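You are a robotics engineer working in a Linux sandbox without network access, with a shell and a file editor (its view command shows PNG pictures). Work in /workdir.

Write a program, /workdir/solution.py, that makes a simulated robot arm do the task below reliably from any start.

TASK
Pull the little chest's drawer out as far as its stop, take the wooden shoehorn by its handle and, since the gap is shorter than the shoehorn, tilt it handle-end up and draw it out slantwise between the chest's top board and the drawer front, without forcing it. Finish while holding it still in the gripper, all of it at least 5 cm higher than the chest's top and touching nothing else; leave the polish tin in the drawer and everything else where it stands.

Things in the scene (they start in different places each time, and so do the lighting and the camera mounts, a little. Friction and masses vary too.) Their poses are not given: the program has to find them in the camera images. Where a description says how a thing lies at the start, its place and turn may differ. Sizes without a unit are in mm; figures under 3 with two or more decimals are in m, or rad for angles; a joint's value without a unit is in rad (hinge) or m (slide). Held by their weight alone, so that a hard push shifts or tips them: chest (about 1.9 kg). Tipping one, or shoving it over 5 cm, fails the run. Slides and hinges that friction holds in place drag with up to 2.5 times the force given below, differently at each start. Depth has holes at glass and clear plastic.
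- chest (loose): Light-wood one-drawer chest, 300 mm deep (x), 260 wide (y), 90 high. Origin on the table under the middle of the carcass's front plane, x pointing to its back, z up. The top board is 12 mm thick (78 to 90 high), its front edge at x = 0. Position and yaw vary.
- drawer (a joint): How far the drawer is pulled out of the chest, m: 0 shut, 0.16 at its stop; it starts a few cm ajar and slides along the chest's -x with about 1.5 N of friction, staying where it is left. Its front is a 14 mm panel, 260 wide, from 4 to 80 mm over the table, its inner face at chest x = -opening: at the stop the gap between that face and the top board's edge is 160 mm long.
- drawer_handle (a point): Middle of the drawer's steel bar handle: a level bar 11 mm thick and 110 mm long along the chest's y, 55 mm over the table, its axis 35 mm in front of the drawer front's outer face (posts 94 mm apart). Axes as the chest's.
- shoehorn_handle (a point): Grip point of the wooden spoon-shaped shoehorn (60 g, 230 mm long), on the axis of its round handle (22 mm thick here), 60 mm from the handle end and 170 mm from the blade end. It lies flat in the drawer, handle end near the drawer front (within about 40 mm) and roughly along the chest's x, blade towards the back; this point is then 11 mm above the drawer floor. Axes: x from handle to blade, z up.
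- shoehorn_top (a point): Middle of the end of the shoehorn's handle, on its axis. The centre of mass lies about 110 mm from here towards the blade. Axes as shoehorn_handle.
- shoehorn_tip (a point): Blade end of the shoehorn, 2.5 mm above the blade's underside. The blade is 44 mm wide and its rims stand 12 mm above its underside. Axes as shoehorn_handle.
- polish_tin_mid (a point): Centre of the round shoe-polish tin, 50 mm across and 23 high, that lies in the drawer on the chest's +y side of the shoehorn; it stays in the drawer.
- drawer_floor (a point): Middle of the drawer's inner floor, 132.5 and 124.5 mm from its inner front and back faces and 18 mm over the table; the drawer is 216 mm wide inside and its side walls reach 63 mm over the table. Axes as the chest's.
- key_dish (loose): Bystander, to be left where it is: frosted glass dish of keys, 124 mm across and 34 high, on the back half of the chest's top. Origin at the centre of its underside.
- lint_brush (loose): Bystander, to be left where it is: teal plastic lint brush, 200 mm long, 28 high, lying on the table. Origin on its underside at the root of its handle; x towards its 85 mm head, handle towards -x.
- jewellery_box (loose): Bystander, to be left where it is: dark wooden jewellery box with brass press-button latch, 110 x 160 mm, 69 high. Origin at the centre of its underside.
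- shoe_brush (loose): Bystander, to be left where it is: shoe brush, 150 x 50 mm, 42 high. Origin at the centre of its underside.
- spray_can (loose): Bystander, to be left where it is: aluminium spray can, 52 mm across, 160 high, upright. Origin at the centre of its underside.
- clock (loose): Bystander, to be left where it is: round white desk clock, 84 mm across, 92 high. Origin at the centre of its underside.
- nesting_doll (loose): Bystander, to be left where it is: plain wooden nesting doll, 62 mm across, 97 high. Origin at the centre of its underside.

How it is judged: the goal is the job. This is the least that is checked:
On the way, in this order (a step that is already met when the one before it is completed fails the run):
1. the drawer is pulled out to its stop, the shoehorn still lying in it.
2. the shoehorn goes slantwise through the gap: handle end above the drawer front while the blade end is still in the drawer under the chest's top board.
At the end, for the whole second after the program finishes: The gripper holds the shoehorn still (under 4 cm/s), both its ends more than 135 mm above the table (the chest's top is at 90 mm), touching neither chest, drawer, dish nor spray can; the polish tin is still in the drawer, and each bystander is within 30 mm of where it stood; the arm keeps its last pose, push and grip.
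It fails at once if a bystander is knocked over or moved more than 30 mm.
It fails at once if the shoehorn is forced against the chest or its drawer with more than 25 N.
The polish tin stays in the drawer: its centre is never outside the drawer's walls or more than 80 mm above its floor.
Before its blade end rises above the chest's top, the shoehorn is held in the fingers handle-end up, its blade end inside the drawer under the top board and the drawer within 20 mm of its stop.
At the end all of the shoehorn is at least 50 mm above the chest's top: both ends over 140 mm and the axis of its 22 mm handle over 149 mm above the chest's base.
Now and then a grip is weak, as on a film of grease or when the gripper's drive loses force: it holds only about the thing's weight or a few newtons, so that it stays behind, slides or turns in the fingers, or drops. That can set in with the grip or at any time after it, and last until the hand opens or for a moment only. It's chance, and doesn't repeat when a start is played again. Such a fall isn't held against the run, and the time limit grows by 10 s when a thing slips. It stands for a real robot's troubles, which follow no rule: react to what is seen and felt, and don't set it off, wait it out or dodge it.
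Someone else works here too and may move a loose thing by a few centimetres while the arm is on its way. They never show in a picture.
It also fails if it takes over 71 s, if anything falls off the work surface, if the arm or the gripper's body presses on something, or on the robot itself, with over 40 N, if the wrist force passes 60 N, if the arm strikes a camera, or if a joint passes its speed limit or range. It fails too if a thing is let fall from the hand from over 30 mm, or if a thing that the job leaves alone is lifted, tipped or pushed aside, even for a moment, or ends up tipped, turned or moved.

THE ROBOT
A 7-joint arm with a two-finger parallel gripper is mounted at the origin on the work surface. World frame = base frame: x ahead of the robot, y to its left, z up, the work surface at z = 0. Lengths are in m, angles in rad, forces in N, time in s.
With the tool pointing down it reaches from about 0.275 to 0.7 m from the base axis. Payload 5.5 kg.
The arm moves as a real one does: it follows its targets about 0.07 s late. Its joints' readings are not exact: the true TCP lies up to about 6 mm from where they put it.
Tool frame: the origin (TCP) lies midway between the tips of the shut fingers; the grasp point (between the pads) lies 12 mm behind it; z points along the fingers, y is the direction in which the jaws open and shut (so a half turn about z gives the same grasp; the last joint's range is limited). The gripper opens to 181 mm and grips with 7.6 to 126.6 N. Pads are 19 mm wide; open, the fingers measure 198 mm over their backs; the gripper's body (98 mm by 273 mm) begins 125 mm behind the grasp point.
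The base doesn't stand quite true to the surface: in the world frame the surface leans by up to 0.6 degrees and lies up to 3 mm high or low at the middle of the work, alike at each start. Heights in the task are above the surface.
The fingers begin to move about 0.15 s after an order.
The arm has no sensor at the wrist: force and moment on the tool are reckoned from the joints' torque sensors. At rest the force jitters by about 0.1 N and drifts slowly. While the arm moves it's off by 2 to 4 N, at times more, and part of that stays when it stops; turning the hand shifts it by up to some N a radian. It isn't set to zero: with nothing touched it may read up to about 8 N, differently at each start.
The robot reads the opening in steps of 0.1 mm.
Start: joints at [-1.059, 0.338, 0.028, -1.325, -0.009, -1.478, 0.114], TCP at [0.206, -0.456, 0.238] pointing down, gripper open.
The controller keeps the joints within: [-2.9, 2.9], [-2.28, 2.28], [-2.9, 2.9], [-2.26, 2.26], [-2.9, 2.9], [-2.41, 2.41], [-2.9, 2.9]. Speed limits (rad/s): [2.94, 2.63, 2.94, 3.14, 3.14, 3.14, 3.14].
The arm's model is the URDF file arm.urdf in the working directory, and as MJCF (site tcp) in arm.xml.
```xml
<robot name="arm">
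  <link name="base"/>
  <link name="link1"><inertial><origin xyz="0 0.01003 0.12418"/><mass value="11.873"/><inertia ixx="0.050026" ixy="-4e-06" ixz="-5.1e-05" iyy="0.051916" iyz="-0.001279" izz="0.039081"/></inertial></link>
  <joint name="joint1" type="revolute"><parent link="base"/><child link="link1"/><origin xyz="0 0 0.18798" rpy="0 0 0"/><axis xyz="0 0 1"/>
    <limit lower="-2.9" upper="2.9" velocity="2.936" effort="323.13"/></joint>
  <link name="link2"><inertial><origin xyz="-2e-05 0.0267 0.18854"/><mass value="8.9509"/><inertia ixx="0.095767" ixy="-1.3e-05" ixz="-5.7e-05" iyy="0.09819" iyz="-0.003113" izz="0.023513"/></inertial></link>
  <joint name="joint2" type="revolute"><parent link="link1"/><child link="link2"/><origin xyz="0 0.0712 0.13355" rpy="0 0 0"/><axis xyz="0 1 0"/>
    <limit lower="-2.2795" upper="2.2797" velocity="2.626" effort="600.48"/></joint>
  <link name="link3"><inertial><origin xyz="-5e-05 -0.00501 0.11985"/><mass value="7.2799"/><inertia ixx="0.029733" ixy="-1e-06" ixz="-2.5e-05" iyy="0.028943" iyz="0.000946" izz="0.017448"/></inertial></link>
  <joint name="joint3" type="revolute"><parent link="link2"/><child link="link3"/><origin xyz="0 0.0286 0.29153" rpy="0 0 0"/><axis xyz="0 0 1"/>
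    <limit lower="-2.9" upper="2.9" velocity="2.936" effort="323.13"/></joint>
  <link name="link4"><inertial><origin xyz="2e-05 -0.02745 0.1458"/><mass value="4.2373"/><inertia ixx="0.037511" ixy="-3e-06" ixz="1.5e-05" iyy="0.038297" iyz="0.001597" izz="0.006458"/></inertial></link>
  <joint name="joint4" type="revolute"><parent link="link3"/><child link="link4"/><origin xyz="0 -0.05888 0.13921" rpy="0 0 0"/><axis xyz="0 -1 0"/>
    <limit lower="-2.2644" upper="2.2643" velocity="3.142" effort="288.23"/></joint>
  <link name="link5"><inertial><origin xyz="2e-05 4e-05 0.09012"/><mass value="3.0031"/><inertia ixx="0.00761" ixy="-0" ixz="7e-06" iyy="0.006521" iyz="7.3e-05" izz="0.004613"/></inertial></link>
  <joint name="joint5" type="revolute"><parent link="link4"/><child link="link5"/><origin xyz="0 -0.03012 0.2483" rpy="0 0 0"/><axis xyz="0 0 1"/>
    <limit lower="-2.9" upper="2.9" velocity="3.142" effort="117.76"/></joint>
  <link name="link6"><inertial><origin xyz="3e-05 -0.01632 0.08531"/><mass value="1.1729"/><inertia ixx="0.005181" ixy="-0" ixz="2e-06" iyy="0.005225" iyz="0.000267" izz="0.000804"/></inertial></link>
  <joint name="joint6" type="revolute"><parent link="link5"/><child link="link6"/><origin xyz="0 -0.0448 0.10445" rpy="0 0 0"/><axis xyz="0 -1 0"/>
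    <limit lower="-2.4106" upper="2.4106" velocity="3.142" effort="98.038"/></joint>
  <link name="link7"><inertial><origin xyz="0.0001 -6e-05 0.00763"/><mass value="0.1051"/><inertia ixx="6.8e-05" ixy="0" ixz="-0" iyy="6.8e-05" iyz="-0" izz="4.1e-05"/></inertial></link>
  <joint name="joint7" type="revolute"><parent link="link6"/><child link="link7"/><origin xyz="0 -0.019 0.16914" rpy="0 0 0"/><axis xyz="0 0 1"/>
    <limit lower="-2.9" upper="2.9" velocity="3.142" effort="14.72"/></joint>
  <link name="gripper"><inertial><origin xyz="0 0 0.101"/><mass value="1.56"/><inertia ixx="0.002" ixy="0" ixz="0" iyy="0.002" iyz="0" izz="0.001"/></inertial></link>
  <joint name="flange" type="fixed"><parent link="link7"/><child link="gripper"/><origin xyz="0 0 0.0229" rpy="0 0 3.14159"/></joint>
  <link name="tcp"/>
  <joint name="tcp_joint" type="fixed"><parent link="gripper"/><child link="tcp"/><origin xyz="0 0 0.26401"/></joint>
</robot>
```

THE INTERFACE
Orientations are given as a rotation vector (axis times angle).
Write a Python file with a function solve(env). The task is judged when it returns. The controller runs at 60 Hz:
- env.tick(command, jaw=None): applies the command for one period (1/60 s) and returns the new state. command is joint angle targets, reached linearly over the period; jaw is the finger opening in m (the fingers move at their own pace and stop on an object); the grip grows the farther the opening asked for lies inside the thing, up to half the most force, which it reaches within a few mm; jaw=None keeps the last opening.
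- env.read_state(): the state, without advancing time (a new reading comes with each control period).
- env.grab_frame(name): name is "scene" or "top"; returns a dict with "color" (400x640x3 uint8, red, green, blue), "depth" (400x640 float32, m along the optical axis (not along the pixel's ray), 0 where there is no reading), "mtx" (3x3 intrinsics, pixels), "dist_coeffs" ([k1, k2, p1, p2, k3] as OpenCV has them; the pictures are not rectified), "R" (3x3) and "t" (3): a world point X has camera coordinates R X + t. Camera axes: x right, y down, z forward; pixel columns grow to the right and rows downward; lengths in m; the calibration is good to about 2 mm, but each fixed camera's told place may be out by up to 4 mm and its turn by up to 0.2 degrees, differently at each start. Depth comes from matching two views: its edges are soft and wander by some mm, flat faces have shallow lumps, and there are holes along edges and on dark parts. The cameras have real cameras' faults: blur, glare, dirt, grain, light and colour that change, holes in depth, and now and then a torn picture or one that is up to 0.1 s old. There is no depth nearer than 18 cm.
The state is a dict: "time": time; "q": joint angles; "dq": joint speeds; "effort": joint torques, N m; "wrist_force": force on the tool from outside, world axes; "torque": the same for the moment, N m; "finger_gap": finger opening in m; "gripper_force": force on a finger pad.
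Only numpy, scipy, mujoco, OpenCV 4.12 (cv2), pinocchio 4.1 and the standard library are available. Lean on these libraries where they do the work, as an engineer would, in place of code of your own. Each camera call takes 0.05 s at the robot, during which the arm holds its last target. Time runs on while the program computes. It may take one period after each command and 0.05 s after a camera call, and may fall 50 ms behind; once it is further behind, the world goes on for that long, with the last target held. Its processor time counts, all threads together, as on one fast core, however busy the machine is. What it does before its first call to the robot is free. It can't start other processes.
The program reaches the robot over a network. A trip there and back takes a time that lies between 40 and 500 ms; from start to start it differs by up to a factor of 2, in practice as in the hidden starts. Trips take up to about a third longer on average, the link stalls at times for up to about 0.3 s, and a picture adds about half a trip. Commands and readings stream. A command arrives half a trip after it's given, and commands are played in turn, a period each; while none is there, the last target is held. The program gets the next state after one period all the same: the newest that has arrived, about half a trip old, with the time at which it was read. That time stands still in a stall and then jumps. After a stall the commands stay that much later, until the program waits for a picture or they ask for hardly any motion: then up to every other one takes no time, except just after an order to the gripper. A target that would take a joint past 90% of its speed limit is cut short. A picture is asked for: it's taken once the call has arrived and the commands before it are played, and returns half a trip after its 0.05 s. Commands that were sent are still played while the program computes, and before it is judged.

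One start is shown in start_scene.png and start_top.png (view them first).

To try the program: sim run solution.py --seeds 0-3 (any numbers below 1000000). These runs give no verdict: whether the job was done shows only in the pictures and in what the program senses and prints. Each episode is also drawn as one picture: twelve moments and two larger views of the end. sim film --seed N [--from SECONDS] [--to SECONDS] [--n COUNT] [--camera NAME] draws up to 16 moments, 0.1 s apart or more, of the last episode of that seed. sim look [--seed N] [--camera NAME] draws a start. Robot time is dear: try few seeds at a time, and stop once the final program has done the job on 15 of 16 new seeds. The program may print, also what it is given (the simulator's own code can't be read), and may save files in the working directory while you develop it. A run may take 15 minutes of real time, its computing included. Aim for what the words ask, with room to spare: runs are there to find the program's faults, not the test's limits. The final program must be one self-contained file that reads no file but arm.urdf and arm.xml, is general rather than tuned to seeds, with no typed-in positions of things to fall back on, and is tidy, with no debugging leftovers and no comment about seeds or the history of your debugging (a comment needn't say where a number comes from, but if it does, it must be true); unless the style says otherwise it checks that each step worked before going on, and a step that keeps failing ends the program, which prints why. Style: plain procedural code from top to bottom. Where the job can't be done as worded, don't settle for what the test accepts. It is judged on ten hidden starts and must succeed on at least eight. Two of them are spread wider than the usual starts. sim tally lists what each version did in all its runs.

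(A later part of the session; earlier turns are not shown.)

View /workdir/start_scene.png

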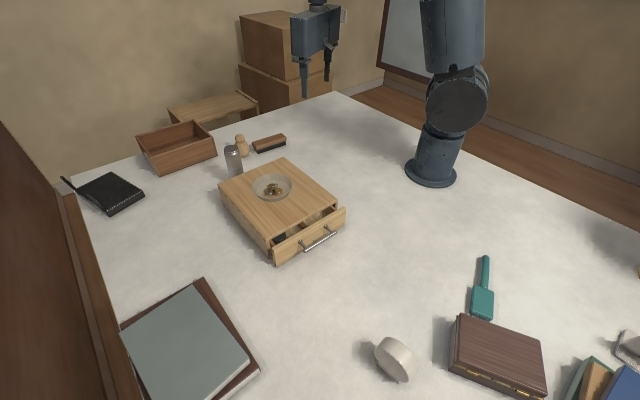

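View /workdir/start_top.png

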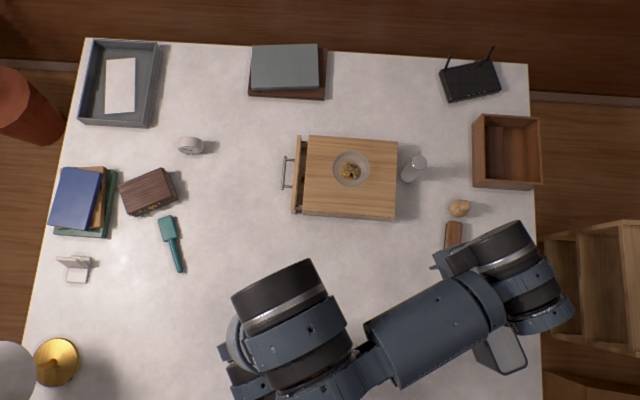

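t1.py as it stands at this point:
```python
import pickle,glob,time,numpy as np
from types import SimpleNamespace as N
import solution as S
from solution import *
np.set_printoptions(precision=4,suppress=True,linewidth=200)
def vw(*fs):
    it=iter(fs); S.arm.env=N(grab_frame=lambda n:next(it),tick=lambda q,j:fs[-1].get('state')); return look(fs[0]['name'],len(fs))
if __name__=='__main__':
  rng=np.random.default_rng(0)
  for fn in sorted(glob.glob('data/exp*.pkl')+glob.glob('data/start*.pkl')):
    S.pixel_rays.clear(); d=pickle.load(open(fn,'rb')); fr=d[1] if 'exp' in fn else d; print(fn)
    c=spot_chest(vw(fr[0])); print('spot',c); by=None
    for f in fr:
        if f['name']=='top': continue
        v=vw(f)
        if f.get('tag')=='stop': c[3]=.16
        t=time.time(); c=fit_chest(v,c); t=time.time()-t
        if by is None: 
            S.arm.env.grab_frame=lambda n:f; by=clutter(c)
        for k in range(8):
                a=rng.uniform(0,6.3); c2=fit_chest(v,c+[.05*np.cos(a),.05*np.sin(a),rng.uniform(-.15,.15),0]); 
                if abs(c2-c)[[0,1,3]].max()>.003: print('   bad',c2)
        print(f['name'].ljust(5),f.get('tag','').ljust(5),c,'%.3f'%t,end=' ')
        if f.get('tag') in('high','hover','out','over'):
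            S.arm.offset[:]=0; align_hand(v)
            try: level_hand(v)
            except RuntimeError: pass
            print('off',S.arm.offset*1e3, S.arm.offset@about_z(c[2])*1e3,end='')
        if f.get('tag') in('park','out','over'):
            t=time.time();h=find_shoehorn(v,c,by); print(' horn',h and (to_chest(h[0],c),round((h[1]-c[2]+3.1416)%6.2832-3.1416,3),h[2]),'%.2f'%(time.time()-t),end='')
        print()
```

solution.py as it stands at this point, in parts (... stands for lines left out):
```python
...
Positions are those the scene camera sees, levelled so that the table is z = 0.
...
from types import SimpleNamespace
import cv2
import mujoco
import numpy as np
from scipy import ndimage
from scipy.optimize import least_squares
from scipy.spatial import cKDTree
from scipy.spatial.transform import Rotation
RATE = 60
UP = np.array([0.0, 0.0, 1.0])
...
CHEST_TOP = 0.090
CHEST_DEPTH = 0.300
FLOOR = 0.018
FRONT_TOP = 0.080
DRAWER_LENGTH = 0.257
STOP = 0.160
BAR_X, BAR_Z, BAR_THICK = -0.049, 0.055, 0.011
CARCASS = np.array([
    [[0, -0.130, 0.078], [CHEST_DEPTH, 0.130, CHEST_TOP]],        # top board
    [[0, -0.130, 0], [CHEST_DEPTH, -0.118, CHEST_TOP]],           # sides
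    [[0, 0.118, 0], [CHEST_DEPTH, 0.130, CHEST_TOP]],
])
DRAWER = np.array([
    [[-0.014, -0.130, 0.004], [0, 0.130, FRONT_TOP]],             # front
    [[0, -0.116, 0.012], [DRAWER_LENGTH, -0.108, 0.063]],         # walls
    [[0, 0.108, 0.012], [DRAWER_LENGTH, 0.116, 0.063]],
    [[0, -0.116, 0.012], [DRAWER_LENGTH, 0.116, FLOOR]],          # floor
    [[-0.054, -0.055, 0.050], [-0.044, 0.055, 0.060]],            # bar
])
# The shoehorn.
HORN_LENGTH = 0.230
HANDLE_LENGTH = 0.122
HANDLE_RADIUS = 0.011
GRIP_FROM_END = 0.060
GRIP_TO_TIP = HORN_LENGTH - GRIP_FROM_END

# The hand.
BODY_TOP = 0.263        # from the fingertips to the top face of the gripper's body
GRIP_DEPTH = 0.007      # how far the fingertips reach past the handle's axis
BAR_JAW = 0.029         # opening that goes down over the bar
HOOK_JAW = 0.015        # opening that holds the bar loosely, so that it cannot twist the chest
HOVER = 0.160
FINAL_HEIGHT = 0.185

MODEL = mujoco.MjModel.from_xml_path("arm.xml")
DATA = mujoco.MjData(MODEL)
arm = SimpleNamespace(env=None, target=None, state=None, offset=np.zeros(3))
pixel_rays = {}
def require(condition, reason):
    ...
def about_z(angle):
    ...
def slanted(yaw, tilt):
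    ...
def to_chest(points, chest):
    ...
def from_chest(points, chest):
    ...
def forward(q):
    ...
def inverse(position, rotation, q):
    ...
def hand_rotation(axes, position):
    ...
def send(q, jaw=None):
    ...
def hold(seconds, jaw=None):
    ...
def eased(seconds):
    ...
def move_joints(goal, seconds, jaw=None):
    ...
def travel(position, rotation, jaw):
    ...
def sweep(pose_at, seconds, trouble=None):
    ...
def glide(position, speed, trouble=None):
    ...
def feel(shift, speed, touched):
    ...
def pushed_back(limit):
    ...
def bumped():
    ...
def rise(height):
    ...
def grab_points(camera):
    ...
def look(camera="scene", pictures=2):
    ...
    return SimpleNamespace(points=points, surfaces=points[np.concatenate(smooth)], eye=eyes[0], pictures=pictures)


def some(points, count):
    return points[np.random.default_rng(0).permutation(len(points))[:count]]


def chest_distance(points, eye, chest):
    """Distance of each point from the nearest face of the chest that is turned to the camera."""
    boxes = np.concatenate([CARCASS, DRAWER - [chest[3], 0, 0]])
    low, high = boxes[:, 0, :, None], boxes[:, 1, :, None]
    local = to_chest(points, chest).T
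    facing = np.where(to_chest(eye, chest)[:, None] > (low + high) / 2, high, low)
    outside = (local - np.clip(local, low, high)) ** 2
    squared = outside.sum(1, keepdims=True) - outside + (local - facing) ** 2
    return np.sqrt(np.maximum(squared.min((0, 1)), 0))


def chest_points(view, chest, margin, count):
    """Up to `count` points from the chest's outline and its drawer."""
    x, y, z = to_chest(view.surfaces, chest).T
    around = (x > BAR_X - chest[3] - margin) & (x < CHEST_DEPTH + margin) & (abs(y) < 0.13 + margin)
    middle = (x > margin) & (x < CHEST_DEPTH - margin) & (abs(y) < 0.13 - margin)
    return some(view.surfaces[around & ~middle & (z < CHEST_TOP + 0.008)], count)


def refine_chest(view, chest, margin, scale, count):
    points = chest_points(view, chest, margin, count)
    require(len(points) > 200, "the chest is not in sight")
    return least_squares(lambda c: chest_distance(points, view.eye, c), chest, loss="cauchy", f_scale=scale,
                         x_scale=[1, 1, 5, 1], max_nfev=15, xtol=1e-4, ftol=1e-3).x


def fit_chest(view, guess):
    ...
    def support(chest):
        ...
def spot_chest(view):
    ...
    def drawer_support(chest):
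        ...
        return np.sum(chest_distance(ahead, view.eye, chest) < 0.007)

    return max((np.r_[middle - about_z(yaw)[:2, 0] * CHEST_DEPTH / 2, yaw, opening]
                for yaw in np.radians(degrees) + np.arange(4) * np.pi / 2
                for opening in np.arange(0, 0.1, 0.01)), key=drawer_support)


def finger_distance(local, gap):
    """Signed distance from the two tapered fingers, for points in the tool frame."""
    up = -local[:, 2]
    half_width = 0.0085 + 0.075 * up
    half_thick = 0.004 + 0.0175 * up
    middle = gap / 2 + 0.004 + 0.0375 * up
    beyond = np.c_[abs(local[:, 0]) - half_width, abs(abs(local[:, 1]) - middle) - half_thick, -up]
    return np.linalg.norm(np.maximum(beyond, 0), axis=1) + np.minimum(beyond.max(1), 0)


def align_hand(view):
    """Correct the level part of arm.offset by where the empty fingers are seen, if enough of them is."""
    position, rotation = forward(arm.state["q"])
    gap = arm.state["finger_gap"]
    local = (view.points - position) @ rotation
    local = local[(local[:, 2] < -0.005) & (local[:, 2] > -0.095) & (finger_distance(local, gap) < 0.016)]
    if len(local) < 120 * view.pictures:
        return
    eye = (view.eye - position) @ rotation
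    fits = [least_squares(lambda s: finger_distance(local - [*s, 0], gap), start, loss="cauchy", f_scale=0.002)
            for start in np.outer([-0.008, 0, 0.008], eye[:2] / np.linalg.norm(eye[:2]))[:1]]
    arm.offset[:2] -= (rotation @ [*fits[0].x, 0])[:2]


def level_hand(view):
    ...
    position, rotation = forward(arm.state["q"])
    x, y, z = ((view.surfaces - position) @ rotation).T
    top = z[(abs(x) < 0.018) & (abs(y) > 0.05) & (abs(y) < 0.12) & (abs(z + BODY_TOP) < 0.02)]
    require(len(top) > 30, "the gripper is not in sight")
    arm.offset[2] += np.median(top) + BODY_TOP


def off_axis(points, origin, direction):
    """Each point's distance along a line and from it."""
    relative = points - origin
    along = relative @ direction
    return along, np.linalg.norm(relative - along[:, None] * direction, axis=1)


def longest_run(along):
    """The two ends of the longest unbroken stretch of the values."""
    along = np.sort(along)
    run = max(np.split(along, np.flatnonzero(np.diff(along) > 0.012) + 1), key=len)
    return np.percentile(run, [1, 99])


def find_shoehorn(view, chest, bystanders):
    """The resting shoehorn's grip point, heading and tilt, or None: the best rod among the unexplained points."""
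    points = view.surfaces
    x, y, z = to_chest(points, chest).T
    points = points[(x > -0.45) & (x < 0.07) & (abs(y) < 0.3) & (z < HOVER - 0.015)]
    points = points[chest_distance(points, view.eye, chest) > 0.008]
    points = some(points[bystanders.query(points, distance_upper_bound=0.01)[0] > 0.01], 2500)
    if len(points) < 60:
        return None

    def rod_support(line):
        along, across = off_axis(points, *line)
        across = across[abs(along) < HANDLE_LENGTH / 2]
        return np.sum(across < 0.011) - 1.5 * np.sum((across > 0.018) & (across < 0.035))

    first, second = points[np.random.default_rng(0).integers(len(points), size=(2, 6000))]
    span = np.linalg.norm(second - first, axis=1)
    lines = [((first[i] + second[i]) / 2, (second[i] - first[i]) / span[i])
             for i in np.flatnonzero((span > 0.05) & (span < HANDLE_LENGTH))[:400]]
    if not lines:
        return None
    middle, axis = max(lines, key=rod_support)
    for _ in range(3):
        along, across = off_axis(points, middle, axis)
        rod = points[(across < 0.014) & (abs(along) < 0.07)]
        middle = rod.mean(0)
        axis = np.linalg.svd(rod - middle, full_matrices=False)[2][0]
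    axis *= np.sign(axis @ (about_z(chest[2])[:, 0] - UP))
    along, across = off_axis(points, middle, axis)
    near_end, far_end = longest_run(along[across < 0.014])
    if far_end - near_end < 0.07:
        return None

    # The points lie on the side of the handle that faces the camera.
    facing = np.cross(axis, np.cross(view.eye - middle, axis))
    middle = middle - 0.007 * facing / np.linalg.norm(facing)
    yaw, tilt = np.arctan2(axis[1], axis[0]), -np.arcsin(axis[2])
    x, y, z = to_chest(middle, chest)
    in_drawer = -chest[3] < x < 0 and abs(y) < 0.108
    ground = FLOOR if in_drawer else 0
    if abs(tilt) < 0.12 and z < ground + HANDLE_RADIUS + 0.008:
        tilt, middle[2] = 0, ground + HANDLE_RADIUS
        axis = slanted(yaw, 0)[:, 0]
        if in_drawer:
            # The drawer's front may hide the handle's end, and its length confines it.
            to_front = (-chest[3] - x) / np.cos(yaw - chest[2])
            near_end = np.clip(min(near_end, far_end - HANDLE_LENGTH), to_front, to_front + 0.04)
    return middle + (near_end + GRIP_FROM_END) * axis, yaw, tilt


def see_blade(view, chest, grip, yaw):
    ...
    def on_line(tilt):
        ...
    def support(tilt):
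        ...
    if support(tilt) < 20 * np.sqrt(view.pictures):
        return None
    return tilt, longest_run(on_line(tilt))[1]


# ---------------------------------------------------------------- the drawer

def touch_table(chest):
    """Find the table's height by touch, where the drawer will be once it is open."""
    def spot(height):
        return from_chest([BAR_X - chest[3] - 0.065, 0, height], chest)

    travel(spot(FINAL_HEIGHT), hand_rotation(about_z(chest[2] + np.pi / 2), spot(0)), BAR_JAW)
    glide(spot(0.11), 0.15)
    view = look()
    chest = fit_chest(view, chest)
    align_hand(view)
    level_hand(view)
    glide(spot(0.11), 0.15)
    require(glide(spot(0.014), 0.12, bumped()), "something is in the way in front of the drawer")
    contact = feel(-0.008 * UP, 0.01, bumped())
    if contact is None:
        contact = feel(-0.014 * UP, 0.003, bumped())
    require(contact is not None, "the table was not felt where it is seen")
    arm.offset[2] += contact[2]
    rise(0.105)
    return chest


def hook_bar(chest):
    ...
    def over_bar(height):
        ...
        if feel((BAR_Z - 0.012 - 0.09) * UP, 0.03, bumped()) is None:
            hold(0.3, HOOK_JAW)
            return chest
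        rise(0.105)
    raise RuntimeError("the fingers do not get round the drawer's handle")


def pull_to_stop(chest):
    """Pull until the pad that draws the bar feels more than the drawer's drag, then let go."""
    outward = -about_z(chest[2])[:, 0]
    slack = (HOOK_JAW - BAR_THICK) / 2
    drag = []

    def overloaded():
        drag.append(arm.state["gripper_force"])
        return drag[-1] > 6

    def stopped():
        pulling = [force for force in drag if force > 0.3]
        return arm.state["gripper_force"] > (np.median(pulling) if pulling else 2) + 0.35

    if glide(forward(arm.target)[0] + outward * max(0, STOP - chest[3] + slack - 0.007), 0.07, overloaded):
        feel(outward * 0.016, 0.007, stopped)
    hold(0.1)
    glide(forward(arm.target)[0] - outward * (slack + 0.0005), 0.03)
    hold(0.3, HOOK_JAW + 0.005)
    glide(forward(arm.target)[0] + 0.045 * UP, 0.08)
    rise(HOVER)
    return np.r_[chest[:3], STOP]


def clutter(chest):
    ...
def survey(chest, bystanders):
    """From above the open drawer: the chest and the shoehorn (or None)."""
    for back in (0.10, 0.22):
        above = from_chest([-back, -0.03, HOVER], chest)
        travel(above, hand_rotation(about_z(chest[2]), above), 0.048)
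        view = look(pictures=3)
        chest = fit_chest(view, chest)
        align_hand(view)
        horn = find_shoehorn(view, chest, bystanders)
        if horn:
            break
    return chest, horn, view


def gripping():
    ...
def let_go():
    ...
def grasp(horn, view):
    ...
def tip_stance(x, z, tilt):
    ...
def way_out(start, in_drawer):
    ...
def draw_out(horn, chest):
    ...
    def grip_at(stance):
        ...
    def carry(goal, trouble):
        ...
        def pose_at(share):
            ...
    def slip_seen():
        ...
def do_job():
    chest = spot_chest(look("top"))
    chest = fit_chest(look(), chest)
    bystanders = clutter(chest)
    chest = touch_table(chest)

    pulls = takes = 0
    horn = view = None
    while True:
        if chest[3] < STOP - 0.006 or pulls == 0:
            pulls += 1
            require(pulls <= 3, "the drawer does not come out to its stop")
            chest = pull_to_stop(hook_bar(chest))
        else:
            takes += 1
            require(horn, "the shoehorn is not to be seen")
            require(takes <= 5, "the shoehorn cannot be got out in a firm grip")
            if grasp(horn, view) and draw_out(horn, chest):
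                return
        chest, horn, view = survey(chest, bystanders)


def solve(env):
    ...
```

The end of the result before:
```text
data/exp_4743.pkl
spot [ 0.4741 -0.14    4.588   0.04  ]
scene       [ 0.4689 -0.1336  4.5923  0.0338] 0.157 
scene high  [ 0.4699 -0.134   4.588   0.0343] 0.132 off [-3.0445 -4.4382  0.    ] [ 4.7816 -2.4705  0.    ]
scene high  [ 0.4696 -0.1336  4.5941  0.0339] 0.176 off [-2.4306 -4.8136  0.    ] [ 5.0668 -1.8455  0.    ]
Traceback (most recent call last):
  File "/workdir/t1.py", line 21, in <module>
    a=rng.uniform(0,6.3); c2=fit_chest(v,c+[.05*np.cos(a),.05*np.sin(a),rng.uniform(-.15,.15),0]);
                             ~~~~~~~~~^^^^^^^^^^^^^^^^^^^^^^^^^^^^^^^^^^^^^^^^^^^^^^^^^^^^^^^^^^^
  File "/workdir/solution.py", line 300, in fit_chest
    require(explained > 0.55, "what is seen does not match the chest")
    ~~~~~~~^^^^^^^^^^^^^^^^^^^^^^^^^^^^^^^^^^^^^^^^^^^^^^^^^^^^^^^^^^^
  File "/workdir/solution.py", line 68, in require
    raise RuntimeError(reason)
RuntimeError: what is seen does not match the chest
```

```bash
cd /workdir; python3 - <<'E'
s=open('t1.py').read()
s=s.replace("a=rng.uniform(0,6.3); c2=fit_chest(v,c+[.05*np.cos(a),.05*np.sin(a),rng.uniform(-.15,.15),0]); ","""a=rng.uniform(0,6.3); dd=[.05*np.cos(a),.05*np.sin(a),rng.uniform(-.15,.15),0]
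                try: c2=fit_chest(v,c+dd)
                except RuntimeError: print('  fail',np.array(dd)); continue""")
open('t1.py','w').write(s)
E
OMP_NUM_THREADS=1 python3 t1.py
```

```text
data/exp_4743.pkl
spot [ 0.4741 -0.14    4.588   0.04  ]
scene       [ 0.4689 -0.1336  4.5923  0.0338] 0.171 
scene high  [ 0.4699 -0.134   4.588   0.0343] 0.182 off [-3.0445 -4.4382  0.    ] [ 4.7816 -2.4705  0.    ]
scene high  [ 0.4696 -0.1336  4.5941  0.0339] 0.197 off [-2.4306 -4.8136  0.    ] [ 5.0668 -1.8455  0.    ]
  fail [ 0.0122 -0.0485 -0.0782  0.    ]
scene up    [ 0.4698 -0.1326  4.5837  0.0341] 0.168 
scene hover [ 0.4689 -0.1329  4.592   0.0332] 0.142 off [ -1.7477 -14.6415  -0.2432] [14.7454  0.0228 -0.2432]
scene hover [ 0.4689 -0.1325  4.5935  0.0327] 0.130 off [-0.8744 -6.4175  0.3706] [ 6.4759 -0.107   0.3706]
scene hover [ 0.4704 -0.1321  4.5911  0.0327] 0.139 off [ -2.5154 -15.7952  -0.0414] [15.9835 -0.5853 -0.0414]
scene desc  [ 0.4702 -0.1324  4.5853  0.0337] 0.158 
scene stop  [ 0.4701 -0.1304  4.5855  0.161 ] 0.135 
scene out   [ 0.47   -0.1309  4.5916  0.1605] 0.137 off [ -8.5141 -13.5604   0.8813] [14.4875 -6.8181  0.8813] horn (array([-0.0625, -0.0445,  0.029 ]), np.float64(-0.046), 0) 0.03
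scene park  [ 0.4704 -0.1323  4.5889  0.1616] 0.158  horn (array([-0.0782, -0.0439,  0.029 ]), np.float64(-0.08), 0) 0.02
scene park  [ 0.4701 -0.1322  4.5897  0.1615] 0.157  horn (array([-0.0754, -0.0442,  0.029 ]), np.float64(-0.122), 0) 0.02
scene over  [ 0.4707 -0.1317  4.5861  0.1612] 0.144 off [-3.4897 -1.8266 -0.5705] [ 2.2515 -3.2319 -0.5705] horn (array([-0.0753, -0.0442,  0.029 ]), np.float64(-0.101), 0) 0.03
scene over  [ 0.4706 -0.131   4.5887  0.1608] 0.184 off [-3.0508 -2.6701  0.1276] [ 3.0262 -2.698   0.1276] horn (array([-0.0615, -0.0438,  0.029 ]), np.float64(-0.11), 0) 0.03
data/exp_6547.pkl
spot [0.5933 0.1344 5.0929 0.03  ]
   bad [0.6031 0.1261 5.1072 0.0287]
scene       [0.602  0.1287 5.1072 0.0255] 0.162 
scene high  [0.6023 0.1282 5.1059 0.0259] 0.138 off [-1.1042  1.385   0.    ] [-1.7025 -0.4887  0.    ]
scene high  [0.6023 0.1279 5.1071 0.0265] 0.124 off [-1.7309  1.5026  0.    ] [-2.0527 -1.0201  0.    ]
scene up    [0.6022 0.1289 5.1045 0.025 ] 0.138 
scene hover [0.6027 0.1279 5.1044 0.0262] 0.128 off [-3.6826  0.9615 -1.2129] [-2.2954 -3.036  -1.2129]
scene hover [0.6022 0.1289 5.1055 0.0255] 0.194 off [-3.7267  1.5793 -1.1321] [-2.8866 -2.8374 -1.1321]
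scene hover [0.6025 0.1285 5.1052 0.0258] 0.192 off [-3.1245  1.3567 -1.3412] [-2.4493 -2.3674 -1.3412]
scene desc  [0.6017 0.1292 5.106  0.0262] 0.183 
   bad [0.597  0.1402 5.1106 0.163 ]
   bad [0.5966 0.1412 5.1101 0.1614]
   bad [0.5974 0.139  5.1113 0.1644]
scene stop  [0.5979 0.1383 5.1108 0.1584] 0.195 
   bad [0.5964 0.1411 5.11   0.1571]
   bad [0.5977 0.1383 5.1094 0.1608]
   bad [0.5977 0.1381 5.1098 0.1606]
scene out   [0.5968 0.1403 5.1096 0.164 ] 0.218 off [-0.6234  0.1049  0.1252] [-0.3379 -0.5342  0.1252] horn (array([-0.0881, -0.0159,  0.029 ]), np.float64(0.001), 0) 0.05
   bad [0.5973 0.1391 5.1112 0.1634]
   bad [0.5967 0.1404 5.1113 0.1621]
   bad [0.5974 0.1387 5.112  0.1643]
   bad [0.5972 0.1391 5.1115 0.163 ]
   bad [0.5973 0.1387 5.1117 0.1642]
   bad [0.5973 0.1388 5.1112 0.1637]
   bad [0.5972 0.1393 5.1117 0.1617]
scene park  [0.5963 0.1414 5.1108 0.1566] 0.196  horn (array([-0.0853, -0.0157,  0.029 ]), np.float64(0.021), 0) 0.04
   bad [0.5978 0.1386 5.1091 0.1611]
scene park  [0.5977 0.1386 5.1094 0.1649] 0.144  horn (array([-0.0863, -0.0156,  0.029 ]), np.float64(0.001), 0) 0.04
   bad [0.5974 0.1387 5.1109 0.1598]
   bad [0.5972 0.1392 5.1099 0.1597]
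scene over  [0.5971 0.1393 5.1105 0.1638] 0.140 off [ 0.      0.     -1.9969] [ 0.      0.     -1.9969] horn (array([-0.0928, -0.0163,  0.029 ]), np.float64(0.021), 0) 0.04
   bad [0.5969 0.1403 5.1106 0.1571]
scene over  [0.5963 0.1415 5.1102 0.1618] 0.139 off [ 0.      0.     -3.3111] [ 0.      0.     -3.3111] horn (array([-0.0881, -0.0145,  0.029 ]), np.float64(0.046), 0) 0.03
data/start_1799217644567.pkl
spot [ 0.4741 -0.14    4.588   0.04  ]
scene       [ 0.4688 -0.1338  4.592   0.0341] 0.120 
scene       [ 0.4689 -0.1334  4.5926  0.0339] 0.120 
scene       [ 0.469  -0.1335  4.5954  0.034 ] 0.125 
data/start_1799217644851.pkl
spot [0.4777 0.1297 4.6868 0.03  ]
scene       [0.4755 0.1301 4.6708 0.0272] 0.140 
scene       [0.4753 0.1301 4.6729 0.0274] 0.127 
scene       [0.4753 0.1305 4.6706 0.0269] 0.131 
data/start_1799217644884.pkl
spot [0.5933 0.1344 5.0929 0.03  ]
   bad [0.6034 0.1266 5.104  0.0277]
   bad [0.6033 0.1269 5.1035 0.0274]
   bad [0.6033 0.1268 5.1041 0.0276]
   bad [0.6033 0.127  5.1034 0.0276]
scene       [0.6021 0.1297 5.1042 0.0244] 0.150 
scene       [0.6017 0.1295 5.1046 0.0247] 0.200 
scene       [0.6021 0.1291 5.105  0.0247] 0.181 
data/start_1799217645273.pkl
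spot [0.4575 0.1425 4.7124 0.02  ]
scene       [0.4603 0.1381 4.7079 0.0222] 0.196 
scene       [0.4608 0.1387 4.7077 0.0224] 0.128 
scene       [0.461  0.1382 4.7038 0.0223] 0.128
```

```bash
cd /workdir; python3 - <<'E'
s=open('solution.py').read()
a=s.index('def chest_distance'); b=s.index('def refine_chest')
s=s[:a]+'''def face_distance(points, eye, boxes):
    """Distance of each point from the nearest of the boxes' faces that are turned to the camera."""
    low, high = boxes[:, 0, :, None], boxes[:, 1, :, None]
    facing = np.where(eye[:, None] > (low + high) / 2, high, low)
    outside = (points.T - np.clip(points.T, low, high)) ** 2
    squared = outside.sum(1, keepdims=True) - outside + (points.T - facing) ** 2
    return np.sqrt(np.maximum(squared.min((0, 1)), 0))


def chest_distance(points, eye, chest):
    boxes = np.concatenate([CARCASS, DRAWER - [chest[3], 0, 0]])
    return face_distance(to_chest(points, chest), to_chest(eye, chest), boxes)


def chest_points(view, chest, margin, count):
    """Up to `count` points from the chest's outline and its drawer."""
    x, y, z = to_chest(view.points, chest).T
    around = (x > BAR_X - chest[3] - margin) & (x < CHEST_DEPTH + margin) & (abs(y) < 0.13 + margin)
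    middle = (x > margin) & (x < CHEST_DEPTH - margin) & (abs(y) < 0.13 - margin)
    return some(view.points[around & ~middle & (z > FLOOR + 0.006) & (z < CHEST_TOP + 0.008)], count)


'''+s[b:]
a=s.index('def finger_distance'); b=s.index('def off_axis')
s=s[:a]+'''def hand_error(view):
    """How far the empty hand is seen from where it is taken to be."""
    position, rotation = forward(arm.state["q"])
    eye = (view.eye - position) @ rotation
    local = (view.points - position) @ rotation
    local = local[(view.points[:, 2] > CHEST_TOP + 0.008) & (abs(local[:, 0]) < 0.06) & (abs(local[:, 1]) < 0.16)]
    finger = FINGER + [0, arm.state["finger_gap"] / 2, 0]
    boxes = np.concatenate([BODY, finger, np.sort(finger * [1, -1, 1], axis=1)])
    local = some(local, 6000)
    local = local[face_distance(local, eye, boxes) < 0.02]
    on_fingers = local[:, 2] > FINGER[:, 0, 2].min()
    on_body = local[:, 2] < BODY[0, 1, 2]
    require(on_body.sum() > 200, "the gripper is not in sight")
    local = np.concatenate([local[on_fingers][:400], local[on_body][:800]])
    shift = np.zeros(3)
    for scale in (0.008, 0.002):
        shift = least_squares(lambda s: face_distance(local - s, eye, boxes), shift, loss="cauchy", f_scale=scale,
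                              max_nfev=15, xtol=1e-3, ftol=1e-4).x
    return rotation @ shift


'''+s[b:]
s=s.replace('''# The hand.
BODY_TOP = 0.263        # from the fingertips to the top face of the gripper's body
''','''# The hand.  The boxes are in the tool frame; the tapered finger's are for the shut gripper.
BODY = np.array([[[-0.033, -0.1365, -0.263], [0.033, 0.1365, -0.158]]])
FINGER = np.array([
    [[-0.010, 0.000, -0.030], [0.010, 0.009, 0]],
    [[-0.012, 0.001, -0.060], [0.012, 0.0105, -0.030]],
    [[-0.014, 0.002, -0.090], [0.014, 0.012, -0.060]],
])
''')
s=s.replace('''    align_hand(view)
    level_hand(view)
''','''    arm.offset -= hand_error(view)
''').replace("align_hand(view)","arm.offset[:2] -= hand_error(view)[:2]")
s=s.replace("to_front, to_front + 0.04)","to_front,\n                               to_front + DRAWER_LENGTH - HORN_LENGTH)")
open('solution.py','w').write(s)
s=open('t1.py').read()
s=s.replace('''align_hand(v)
            try: level_hand(v)
            except RuntimeError: pass''','''S.arm.offset[:]=-hand_error(v)''').replace("in('high','hover'","in('up','high','hover'")
open('t1.py','w').write(s)
E
OMP_NUM_THREADS=1 python3 t1.py
```

```text
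data/exp_4743.pkl
spot [ 0.4741 -0.14    4.588   0.04  ]
scene       [ 0.4682 -0.1345  4.5926  0.0347] 0.211 
scene high  [ 0.4694 -0.1349  4.5882  0.0352] 0.192 off [ 2.2662 -2.6648  5.4492] [2.3635 2.5788 5.4492]
scene high  [ 0.469  -0.1347  4.5941  0.035 ] 0.172 off [ 2.105  -2.0479  5.9232] [1.7851 2.3321 5.9232]
scene up    [ 0.4693 -0.1336  4.5845  0.0349] 0.124 off [-0.9249 -2.6381 -0.7396] [ 2.7345 -0.581  -0.7396]
scene hover [ 0.4684 -0.1343  4.593   0.0346] 0.133 off [-0.5287 -4.8756 -0.4109] [ 4.9039  0.0558 -0.4109]
scene hover [ 0.4687 -0.1333  4.5924  0.0336] 0.127 off [ 0.261  -4.6511  0.0208] [4.5865 0.8157 0.0208]
scene hover [ 0.4703 -0.133   4.5902  0.0337] 0.131 off [-0.5591 -4.9566 -0.0721] [ 4.9878  0.0493 -0.0721]
scene desc  [ 0.47   -0.1332  4.5852  0.0346] 0.132 
scene stop  [ 0.4698 -0.1313  4.5865  0.1616] 0.143 
scene out   [ 0.4696 -0.1319  4.5918  0.1611] 0.117 off [ 1.0421 -4.8351  1.2701] [4.6747 1.616  1.2701] horn (array([-0.0742, -0.0437,  0.029 ]), np.float64(-0.047), 0) 0.02
scene park  [ 0.47   -0.1325  4.5899  0.1617] 0.121  horn (array([-0.0784, -0.0435,  0.029 ]), np.float64(-0.081), 0) 0.02
scene park  [ 0.4698 -0.1328  4.5886  0.162 ] 0.131  horn (array([-0.076 , -0.0441,  0.029 ]), np.float64(-0.121), 0) 0.02
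scene over  [ 0.4703 -0.1327  4.586   0.1622] 0.118 off [-2.7021 -1.6891 -1.0709] [ 2.0161 -2.4677 -1.0709] horn (array([-0.0757, -0.0443,  0.029 ]), np.float64(-0.112), 0) 0.02
scene over  [ 0.4703 -0.1315  4.5874  0.1613] 0.128 off [-2.4045 -2.6441 -0.4932] [ 2.9232 -2.0562 -0.4932] horn (array([-0.0748, -0.0422,  0.029 ]), np.float64(-0.109), 0) 0.02
data/exp_6547.pkl
spot [0.5933 0.1344 5.0929 0.03  ]
scene       [0.603  0.126  5.1079 0.0292] 0.144 
scene high  [0.603  0.1264 5.1065 0.0285] 0.131 off [ 4.3786 -2.2586  7.7902] [3.7668 3.1756 7.7902]
scene high  [0.603  0.1263 5.1068 0.0288] 0.142 off [ 3.3351 -0.806   6.894 ] [2.0258 2.7693 6.894 ]
scene up    [0.6031 0.1267 5.1043 0.0287] 0.138 off [ 0.3654 -3.1418 -1.1239] [ 3.0432 -0.8622 -1.1239]
scene hover [0.6032 0.126  5.1056 0.0292] 0.152 off [-1.15    1.7509 -1.2258] [-2.0579 -0.3914 -1.2258]
scene hover [0.6033 0.1263 5.1054 0.0288] 0.138 off [-1.5131  2.3767 -1.194 ] [-2.775  -0.4876 -1.194 ]
scene hover [0.6031 0.1267 5.1057 0.0285] 0.203 off [-1.6417  2.2598 -1.4457] [-2.7164 -0.6504 -1.4457]
scene desc  [0.6031 0.1257 5.1064 0.0308] 0.145 
scene stop  [0.598  0.1378 5.1099 0.1636] 0.145 
scene out   [0.5976 0.1384 5.1102 0.1642] 0.150 off [2.1649 1.3647 0.002 ] [-0.4195  2.5245  0.002 ] horn (array([-0.0901, -0.0158,  0.029 ]), np.float64(0.0), 0) 0.04
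scene park  [0.5973 0.1388 5.1107 0.1626] 0.146  horn (array([-0.088 , -0.0157,  0.029 ]), np.float64(0.022), 0) 0.06
scene park  [0.5979 0.138  5.1088 0.1637] 0.140  horn (array([-0.0869, -0.0157,  0.029 ]), np.float64(0.001), 0) 0.05
scene over  [0.5975 0.1384 5.11   0.1631] 0.195 off [-2.323   3.4094 -1.9149] [-4.0429 -0.8218 -1.9149] horn (array([-0.0938, -0.0162,  0.029 ]), np.float64(0.021), 0) 0.05
scene over  [0.5971 0.1398 5.1104 0.1619] 0.170 off [-3.1646  3.0246 -3.3493] [-4.0148 -1.7449 -3.3493] horn (array([-0.09  , -0.0145,  0.029 ]), np.float64(0.044), 0) 0.04
data/start_1799217644567.pkl
spot [ 0.4741 -0.14    4.588   0.04  ]
scene       [ 0.4683 -0.1347  4.5941  0.0349] 0.159 
scene       [ 0.4682 -0.1346  4.5934  0.0353] 0.201 
scene       [ 0.4684 -0.1346  4.5956  0.0348] 0.195 
data/start_1799217644851.pkl
spot [0.4777 0.1297 4.6868 0.03  ]
scene       [0.4757 0.1292 4.6706 0.028 ] 0.142 
scene       [0.4754 0.1292 4.6728 0.0282] 0.137 
scene       [0.4756 0.1293 4.67   0.0279] 0.132 
data/start_1799217644884.pkl
spot [0.5933 0.1344 5.0929 0.03  ]
scene       [0.6031 0.1268 5.1045 0.0289] 0.137 
scene       [0.6027 0.1267 5.1052 0.0279] 0.138 
scene       [0.6031 0.1265 5.105  0.0286] 0.123 
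data/start_1799217645273.pkl
spot [0.4575 0.1425 4.7124 0.02  ]
scene       [0.4603 0.1373 4.7067 0.0229] 0.173 
scene       [0.4608 0.1379 4.7068 0.023 ] 0.157 
scene       [0.4609 0.1379 4.7033 0.0224] 0.130
```

```bash
cd /workdir; sed -i 's/-0.1365, -0.263\]/-0.1365, -0.261]/' solution.py; cat > dev.py <<'E'
import sys,pickle,traceback; sys.path.insert(0,'/workdir')
import numpy as np, solution as S
from types import SimpleNamespace as N
np.set_printoptions(precision=4,suppress=True,linewidth=200,legacy='1.25')
def solve(env,hook=None):
    log=[];frames=[];stack=['']
    def tick(q,jaw=None):
        if hook: jaw=hook(stack,jaw)
        s=env.tick(q,jaw); log.append(('/'.join(stack),np.array(q),s)); return s
    def grab(n):
        f=env.grab_frame(n); f.update(name=n,tag='/'.join(stack),state=S.arm.state,offset=S.arm.offset.copy(),target=S.arm.target); frames.append(f); return f
    def wrap(name,show):
        fn=getattr(S,name)
        def w(*a,**k):
            stack.append(name); n0=len(log)
            try: r=fn(*a,**k)
            finally: stack.pop()
            if show:
                g=[l[2]['gripper_force'] for l in log[n0:]] or [0]
                print('%5.1f'%S.arm.state['time'],'/'.join(stack[1:]+[name]),show(r,a),'' if name not in('feel','grasp','draw_out','pull_to_stop') else 'pad max %.1f last %.1f gap %.4f'%(max(g),g[-1],S.arm.state['finger_gap']))
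            return r
        setattr(S,name,w)
    ident=lambda r,a:r
    for n in ('fit_chest','feel','grasp','draw_out','see_blade'): wrap(n,ident)
    wrap('hand_error',lambda r,a:(r*1e3).round(1))
    wrap('touch_table',lambda r,a:S.arm.offset*1e3)
    wrap('pull_to_stop',lambda r,a:'')
    wrap('find_shoehorn',lambda h,a:h and (S.to_chest(h[0],a[1]),round((h[1]-a[1][2]+3.1416)%6.2832-3.1416,3),round(h[2],3)))
    for n in('hook_bar','survey','let_go'): wrap(n,None)
    try: S.solve(N(tick=tick,grab_frame=grab,read_state=env.read_state))
    except Exception: traceback.print_exc(file=sys.stdout)
    fn='data/run_%d.pkl'%abs(frames[0]['t'][0]*1e5); print(fn)
    pickle.dump((log,frames),open(fn,'wb'))
E
sim run dev.py --seeds 2-4
```

```text
seed 2: ran (47.42 s, 0.69 s of it while the program computed)
  peaks (forces smoothed over 0.04 s; joint_speed as a share of its limit): {'wrist_N': 35.85, 'joint_speed': 0.67}
  printed:
      1.0 fit_chest [ 0.4689 -0.1341  4.5924  0.0349] 
      4.6 touch_table/fit_chest [ 0.4702 -0.1344  4.5829  0.0358] 
      4.6 touch_table/hand_error [0.  4.5 2.2] 
      7.1 touch_table/feel None pad max 0.0 last 0.0 gap 0.0290
      9.3 touch_table/feel [0.49   0.0142 0.0001] pad max 6.0 last 6.0 gap 0.0290
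     10.3 touch_table [-0.0357 -4.4779 -2.1577] 
     11.6 hook_bar/fit_chest [ 0.4693 -0.1335  4.5894  0.0344] 
     11.6 hook_bar/hand_error [ 0.4  0.3 -0.2] 
     14.0 hook_bar/feel None pad max 0.0 last 0.0 gap 0.0290
     17.3 pull_to_stop/feel [0.4948 0.0746 0.043 ] pad max 3.1 last 2.8 gap 0.0150
     19.6 pull_to_stop  pad max 3.1 last 0.0 gap 0.0200
     21.9 survey/fit_chest [ 0.4695 -0.1325  4.5905  0.1612] 
     21.9 survey/hand_error [ 2.3 -3.1 -0.5] 
     21.9 survey/find_shoehorn (array([-0.0744, -0.0449,  0.029 ]), -0.058, 0) 
     25.4 grasp/feel None pad max 0.0 last 0.0 gap 0.0480
     25.9 grasp True pad max 62.7 last 62.6 gap 0.0209
    the shoehorn slipped or met resistance: setting it down to take it again
     28.9 draw_out/see_blade (0.7000000000000008, 0.17734641777177643) 
     29.5 draw_out/see_blade (0.6800000000000008, 0.17506555099672416) 
     34.3 draw_out False pad max 63.5 last 0.0 gap 0.0360
     35.7 survey/fit_chest [ 0.4694 -0.1332  4.593   0.1606] 
     35.7 survey/hand_error [-0.4 -0.5 -0.8] 
     35.7 survey/find_shoehorn (array([-0.0786, -0.044 ,  0.029 ]), -0.121, 0) 
     39.1 grasp/feel None pad max 0.0 last 0.0 gap 0.0480
     39.6 grasp True pad max 62.8 last 62.4 gap 0.0209
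     43.5 draw_out/see_blade (0.10000000000000037, 0.14390267855846353) 
     44.8 draw_out/see_blade (0.10000000000000037, 0.18299098031783909) 
     45.9 draw_out/see_blade (0.06000000000000033, 0.16144308207127817) 
     45.9 draw_out True pad max 62.5 last 62.5 gap 0.0209
    done: the shoehorn is out and held
    data/run_4743.pkl
seed 3: ran (35.53 s, 0.4 s of it while the program computed)
  peaks (forces smoothed over 0.04 s; joint_speed as a share of its limit): {'wrist_N': 15.7, 'joint_speed': 0.67}
  printed:
      1.3 fit_chest [ 0.5043 -0.0261  4.8845  0.0246] 
      5.3 touch_table/fit_chest [ 0.5047 -0.0266  4.8843  0.0259] 
      5.3 touch_table/hand_error [-0.1  0.1  1.7] 
      7.9 touch_table/feel None pad max 0.0 last 0.0 gap 0.0290
     10.2 touch_table/feel [ 0.4806  0.1113 -0.0004] pad max 5.2 last 5.2 gap 0.0290
     11.2 touch_table [ 0.1235 -0.1373 -2.1093] 
     12.6 hook_bar/fit_chest [ 0.5046 -0.0258  4.8836  0.0246] 
     12.6 hook_bar/hand_error [0.6 0.1 0.4] 
     15.0 hook_bar/feel None pad max 0.0 last 0.0 gap 0.0290
     18.9 pull_to_stop/feel [0.4685 0.1834 0.043 ] pad max 3.3 last 2.8 gap 0.0151
     21.2 pull_to_stop  pad max 3.3 last 0.0 gap 0.0200
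     23.7 survey/fit_chest [ 0.5032 -0.0229  4.8898  0.1621] 
     23.7 survey/hand_error [ 2.3 -1.2  1.4] 
     23.7 survey/find_shoehorn (array([-0.0879, -0.033 ,  0.029 ]), 0.002, 0) 
     27.0 grasp/feel None pad max 0.0 last 0.0 gap 0.0480
     27.6 grasp True pad max 63.7 last 63.3 gap 0.0208
     31.5 draw_out/see_blade (0.08000000000000035, 0.16292142548987043) 
     32.9 draw_out/see_blade (0.12000000000000038, 0.17510024529762772) 
     34.1 draw_out/see_blade (0.08000000000000035, 0.16292725123310461) 
     34.1 draw_out True pad max 63.3 last 63.3 gap 0.0208
    done: the shoehorn is out and held
    data/run_8070.pkl
seed 4: ran (44.41 s, 0.68 s of it while the program computed)
  peaks (forces smoothed over 0.04 s; joint_speed as a share of its limit): {'wrist_N': 45.77, 'joint_speed': 0.65}
  printed:
      1.1 fit_chest [0.5901 0.0653 4.5886 0.0334] 
      5.2 touch_table/fit_chest [0.5897 0.0652 4.5884 0.0337] 
      5.2 touch_table/hand_error [-4.   1.2  5.7] 
      7.7 touch_table/feel None pad max 0.0 last 0.0 gap 0.0290
      9.3 touch_table/feel [0.6084 0.2117 0.002 ] pad max 4.6 last 4.6 gap 0.0290
     10.3 touch_table [ 4.0445 -1.1919 -3.6242] 
     11.5 hook_bar/fit_chest [0.5899 0.0655 4.5881 0.0335] 
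     11.5 hook_bar/hand_error [ 0.2 -1.3  2. ] 
     14.0 hook_bar/feel None pad max 0.0 last 0.0 gap 0.0290
     17.6 pull_to_stop/feel [0.6163 0.2753 0.043 ] pad max 3.1 last 2.9 gap 0.0150
     19.9 pull_to_stop  pad max 3.3 last 0.0 gap 0.0200
     22.2 survey/fit_chest [0.5897 0.067  4.5885 0.1622] 
     22.2 survey/hand_error [ 1.6 -2.6  2.6] 
     22.2 survey/find_shoehorn (array([-0.0785, -0.018 ,  0.029 ]), 0.012, 0) 
     25.6 grasp/feel None pad max 0.0 last 0.0 gap 0.0480
     26.1 grasp True pad max 63.3 last 63.2 gap 0.0209
     30.0 draw_out/see_blade None 
     30.5 draw_out/see_blade (1.5800000000000016, 0.1218620219500039) 
    the shoehorn slipped or met resistance: setting it down to take it again
     35.2 draw_out False pad max 63.3 last 0.0 gap 0.0360
     36.6 survey/fit_chest [0.5907 0.0636 4.5817 0.1603] 
     36.6 survey/hand_error [-0.2 -0.5  1.9] 
     36.6 survey/find_shoehorn (array([-0.0807, -0.0168,  0.0604]), -0.009, -0.324) 
     39.8 grasp/feel None pad max 0.0 last 0.0 gap 0.0480
     40.4 grasp True pad max 63.2 last 63.2 gap 0.0205
     41.9 draw_out/see_blade (-0.059999999999999776, 0.0894279336294074) 
     43.0 draw_out/see_blade (-0.09999999999999981, 0.09337344347497087) 
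     43.0 draw_out True pad max 63.2 last 63.2 gap 0.0205
    done: the shoehorn is out and held
    data/run_11793.pkl
seed 2 drawn, picture: /workdir/pics/film_10_2.png
seed 3 drawn, picture: /workdir/pics/film_10_3.png
seed 4 drawn, picture: /workdir/pics/film_10_4.png
3 run
```

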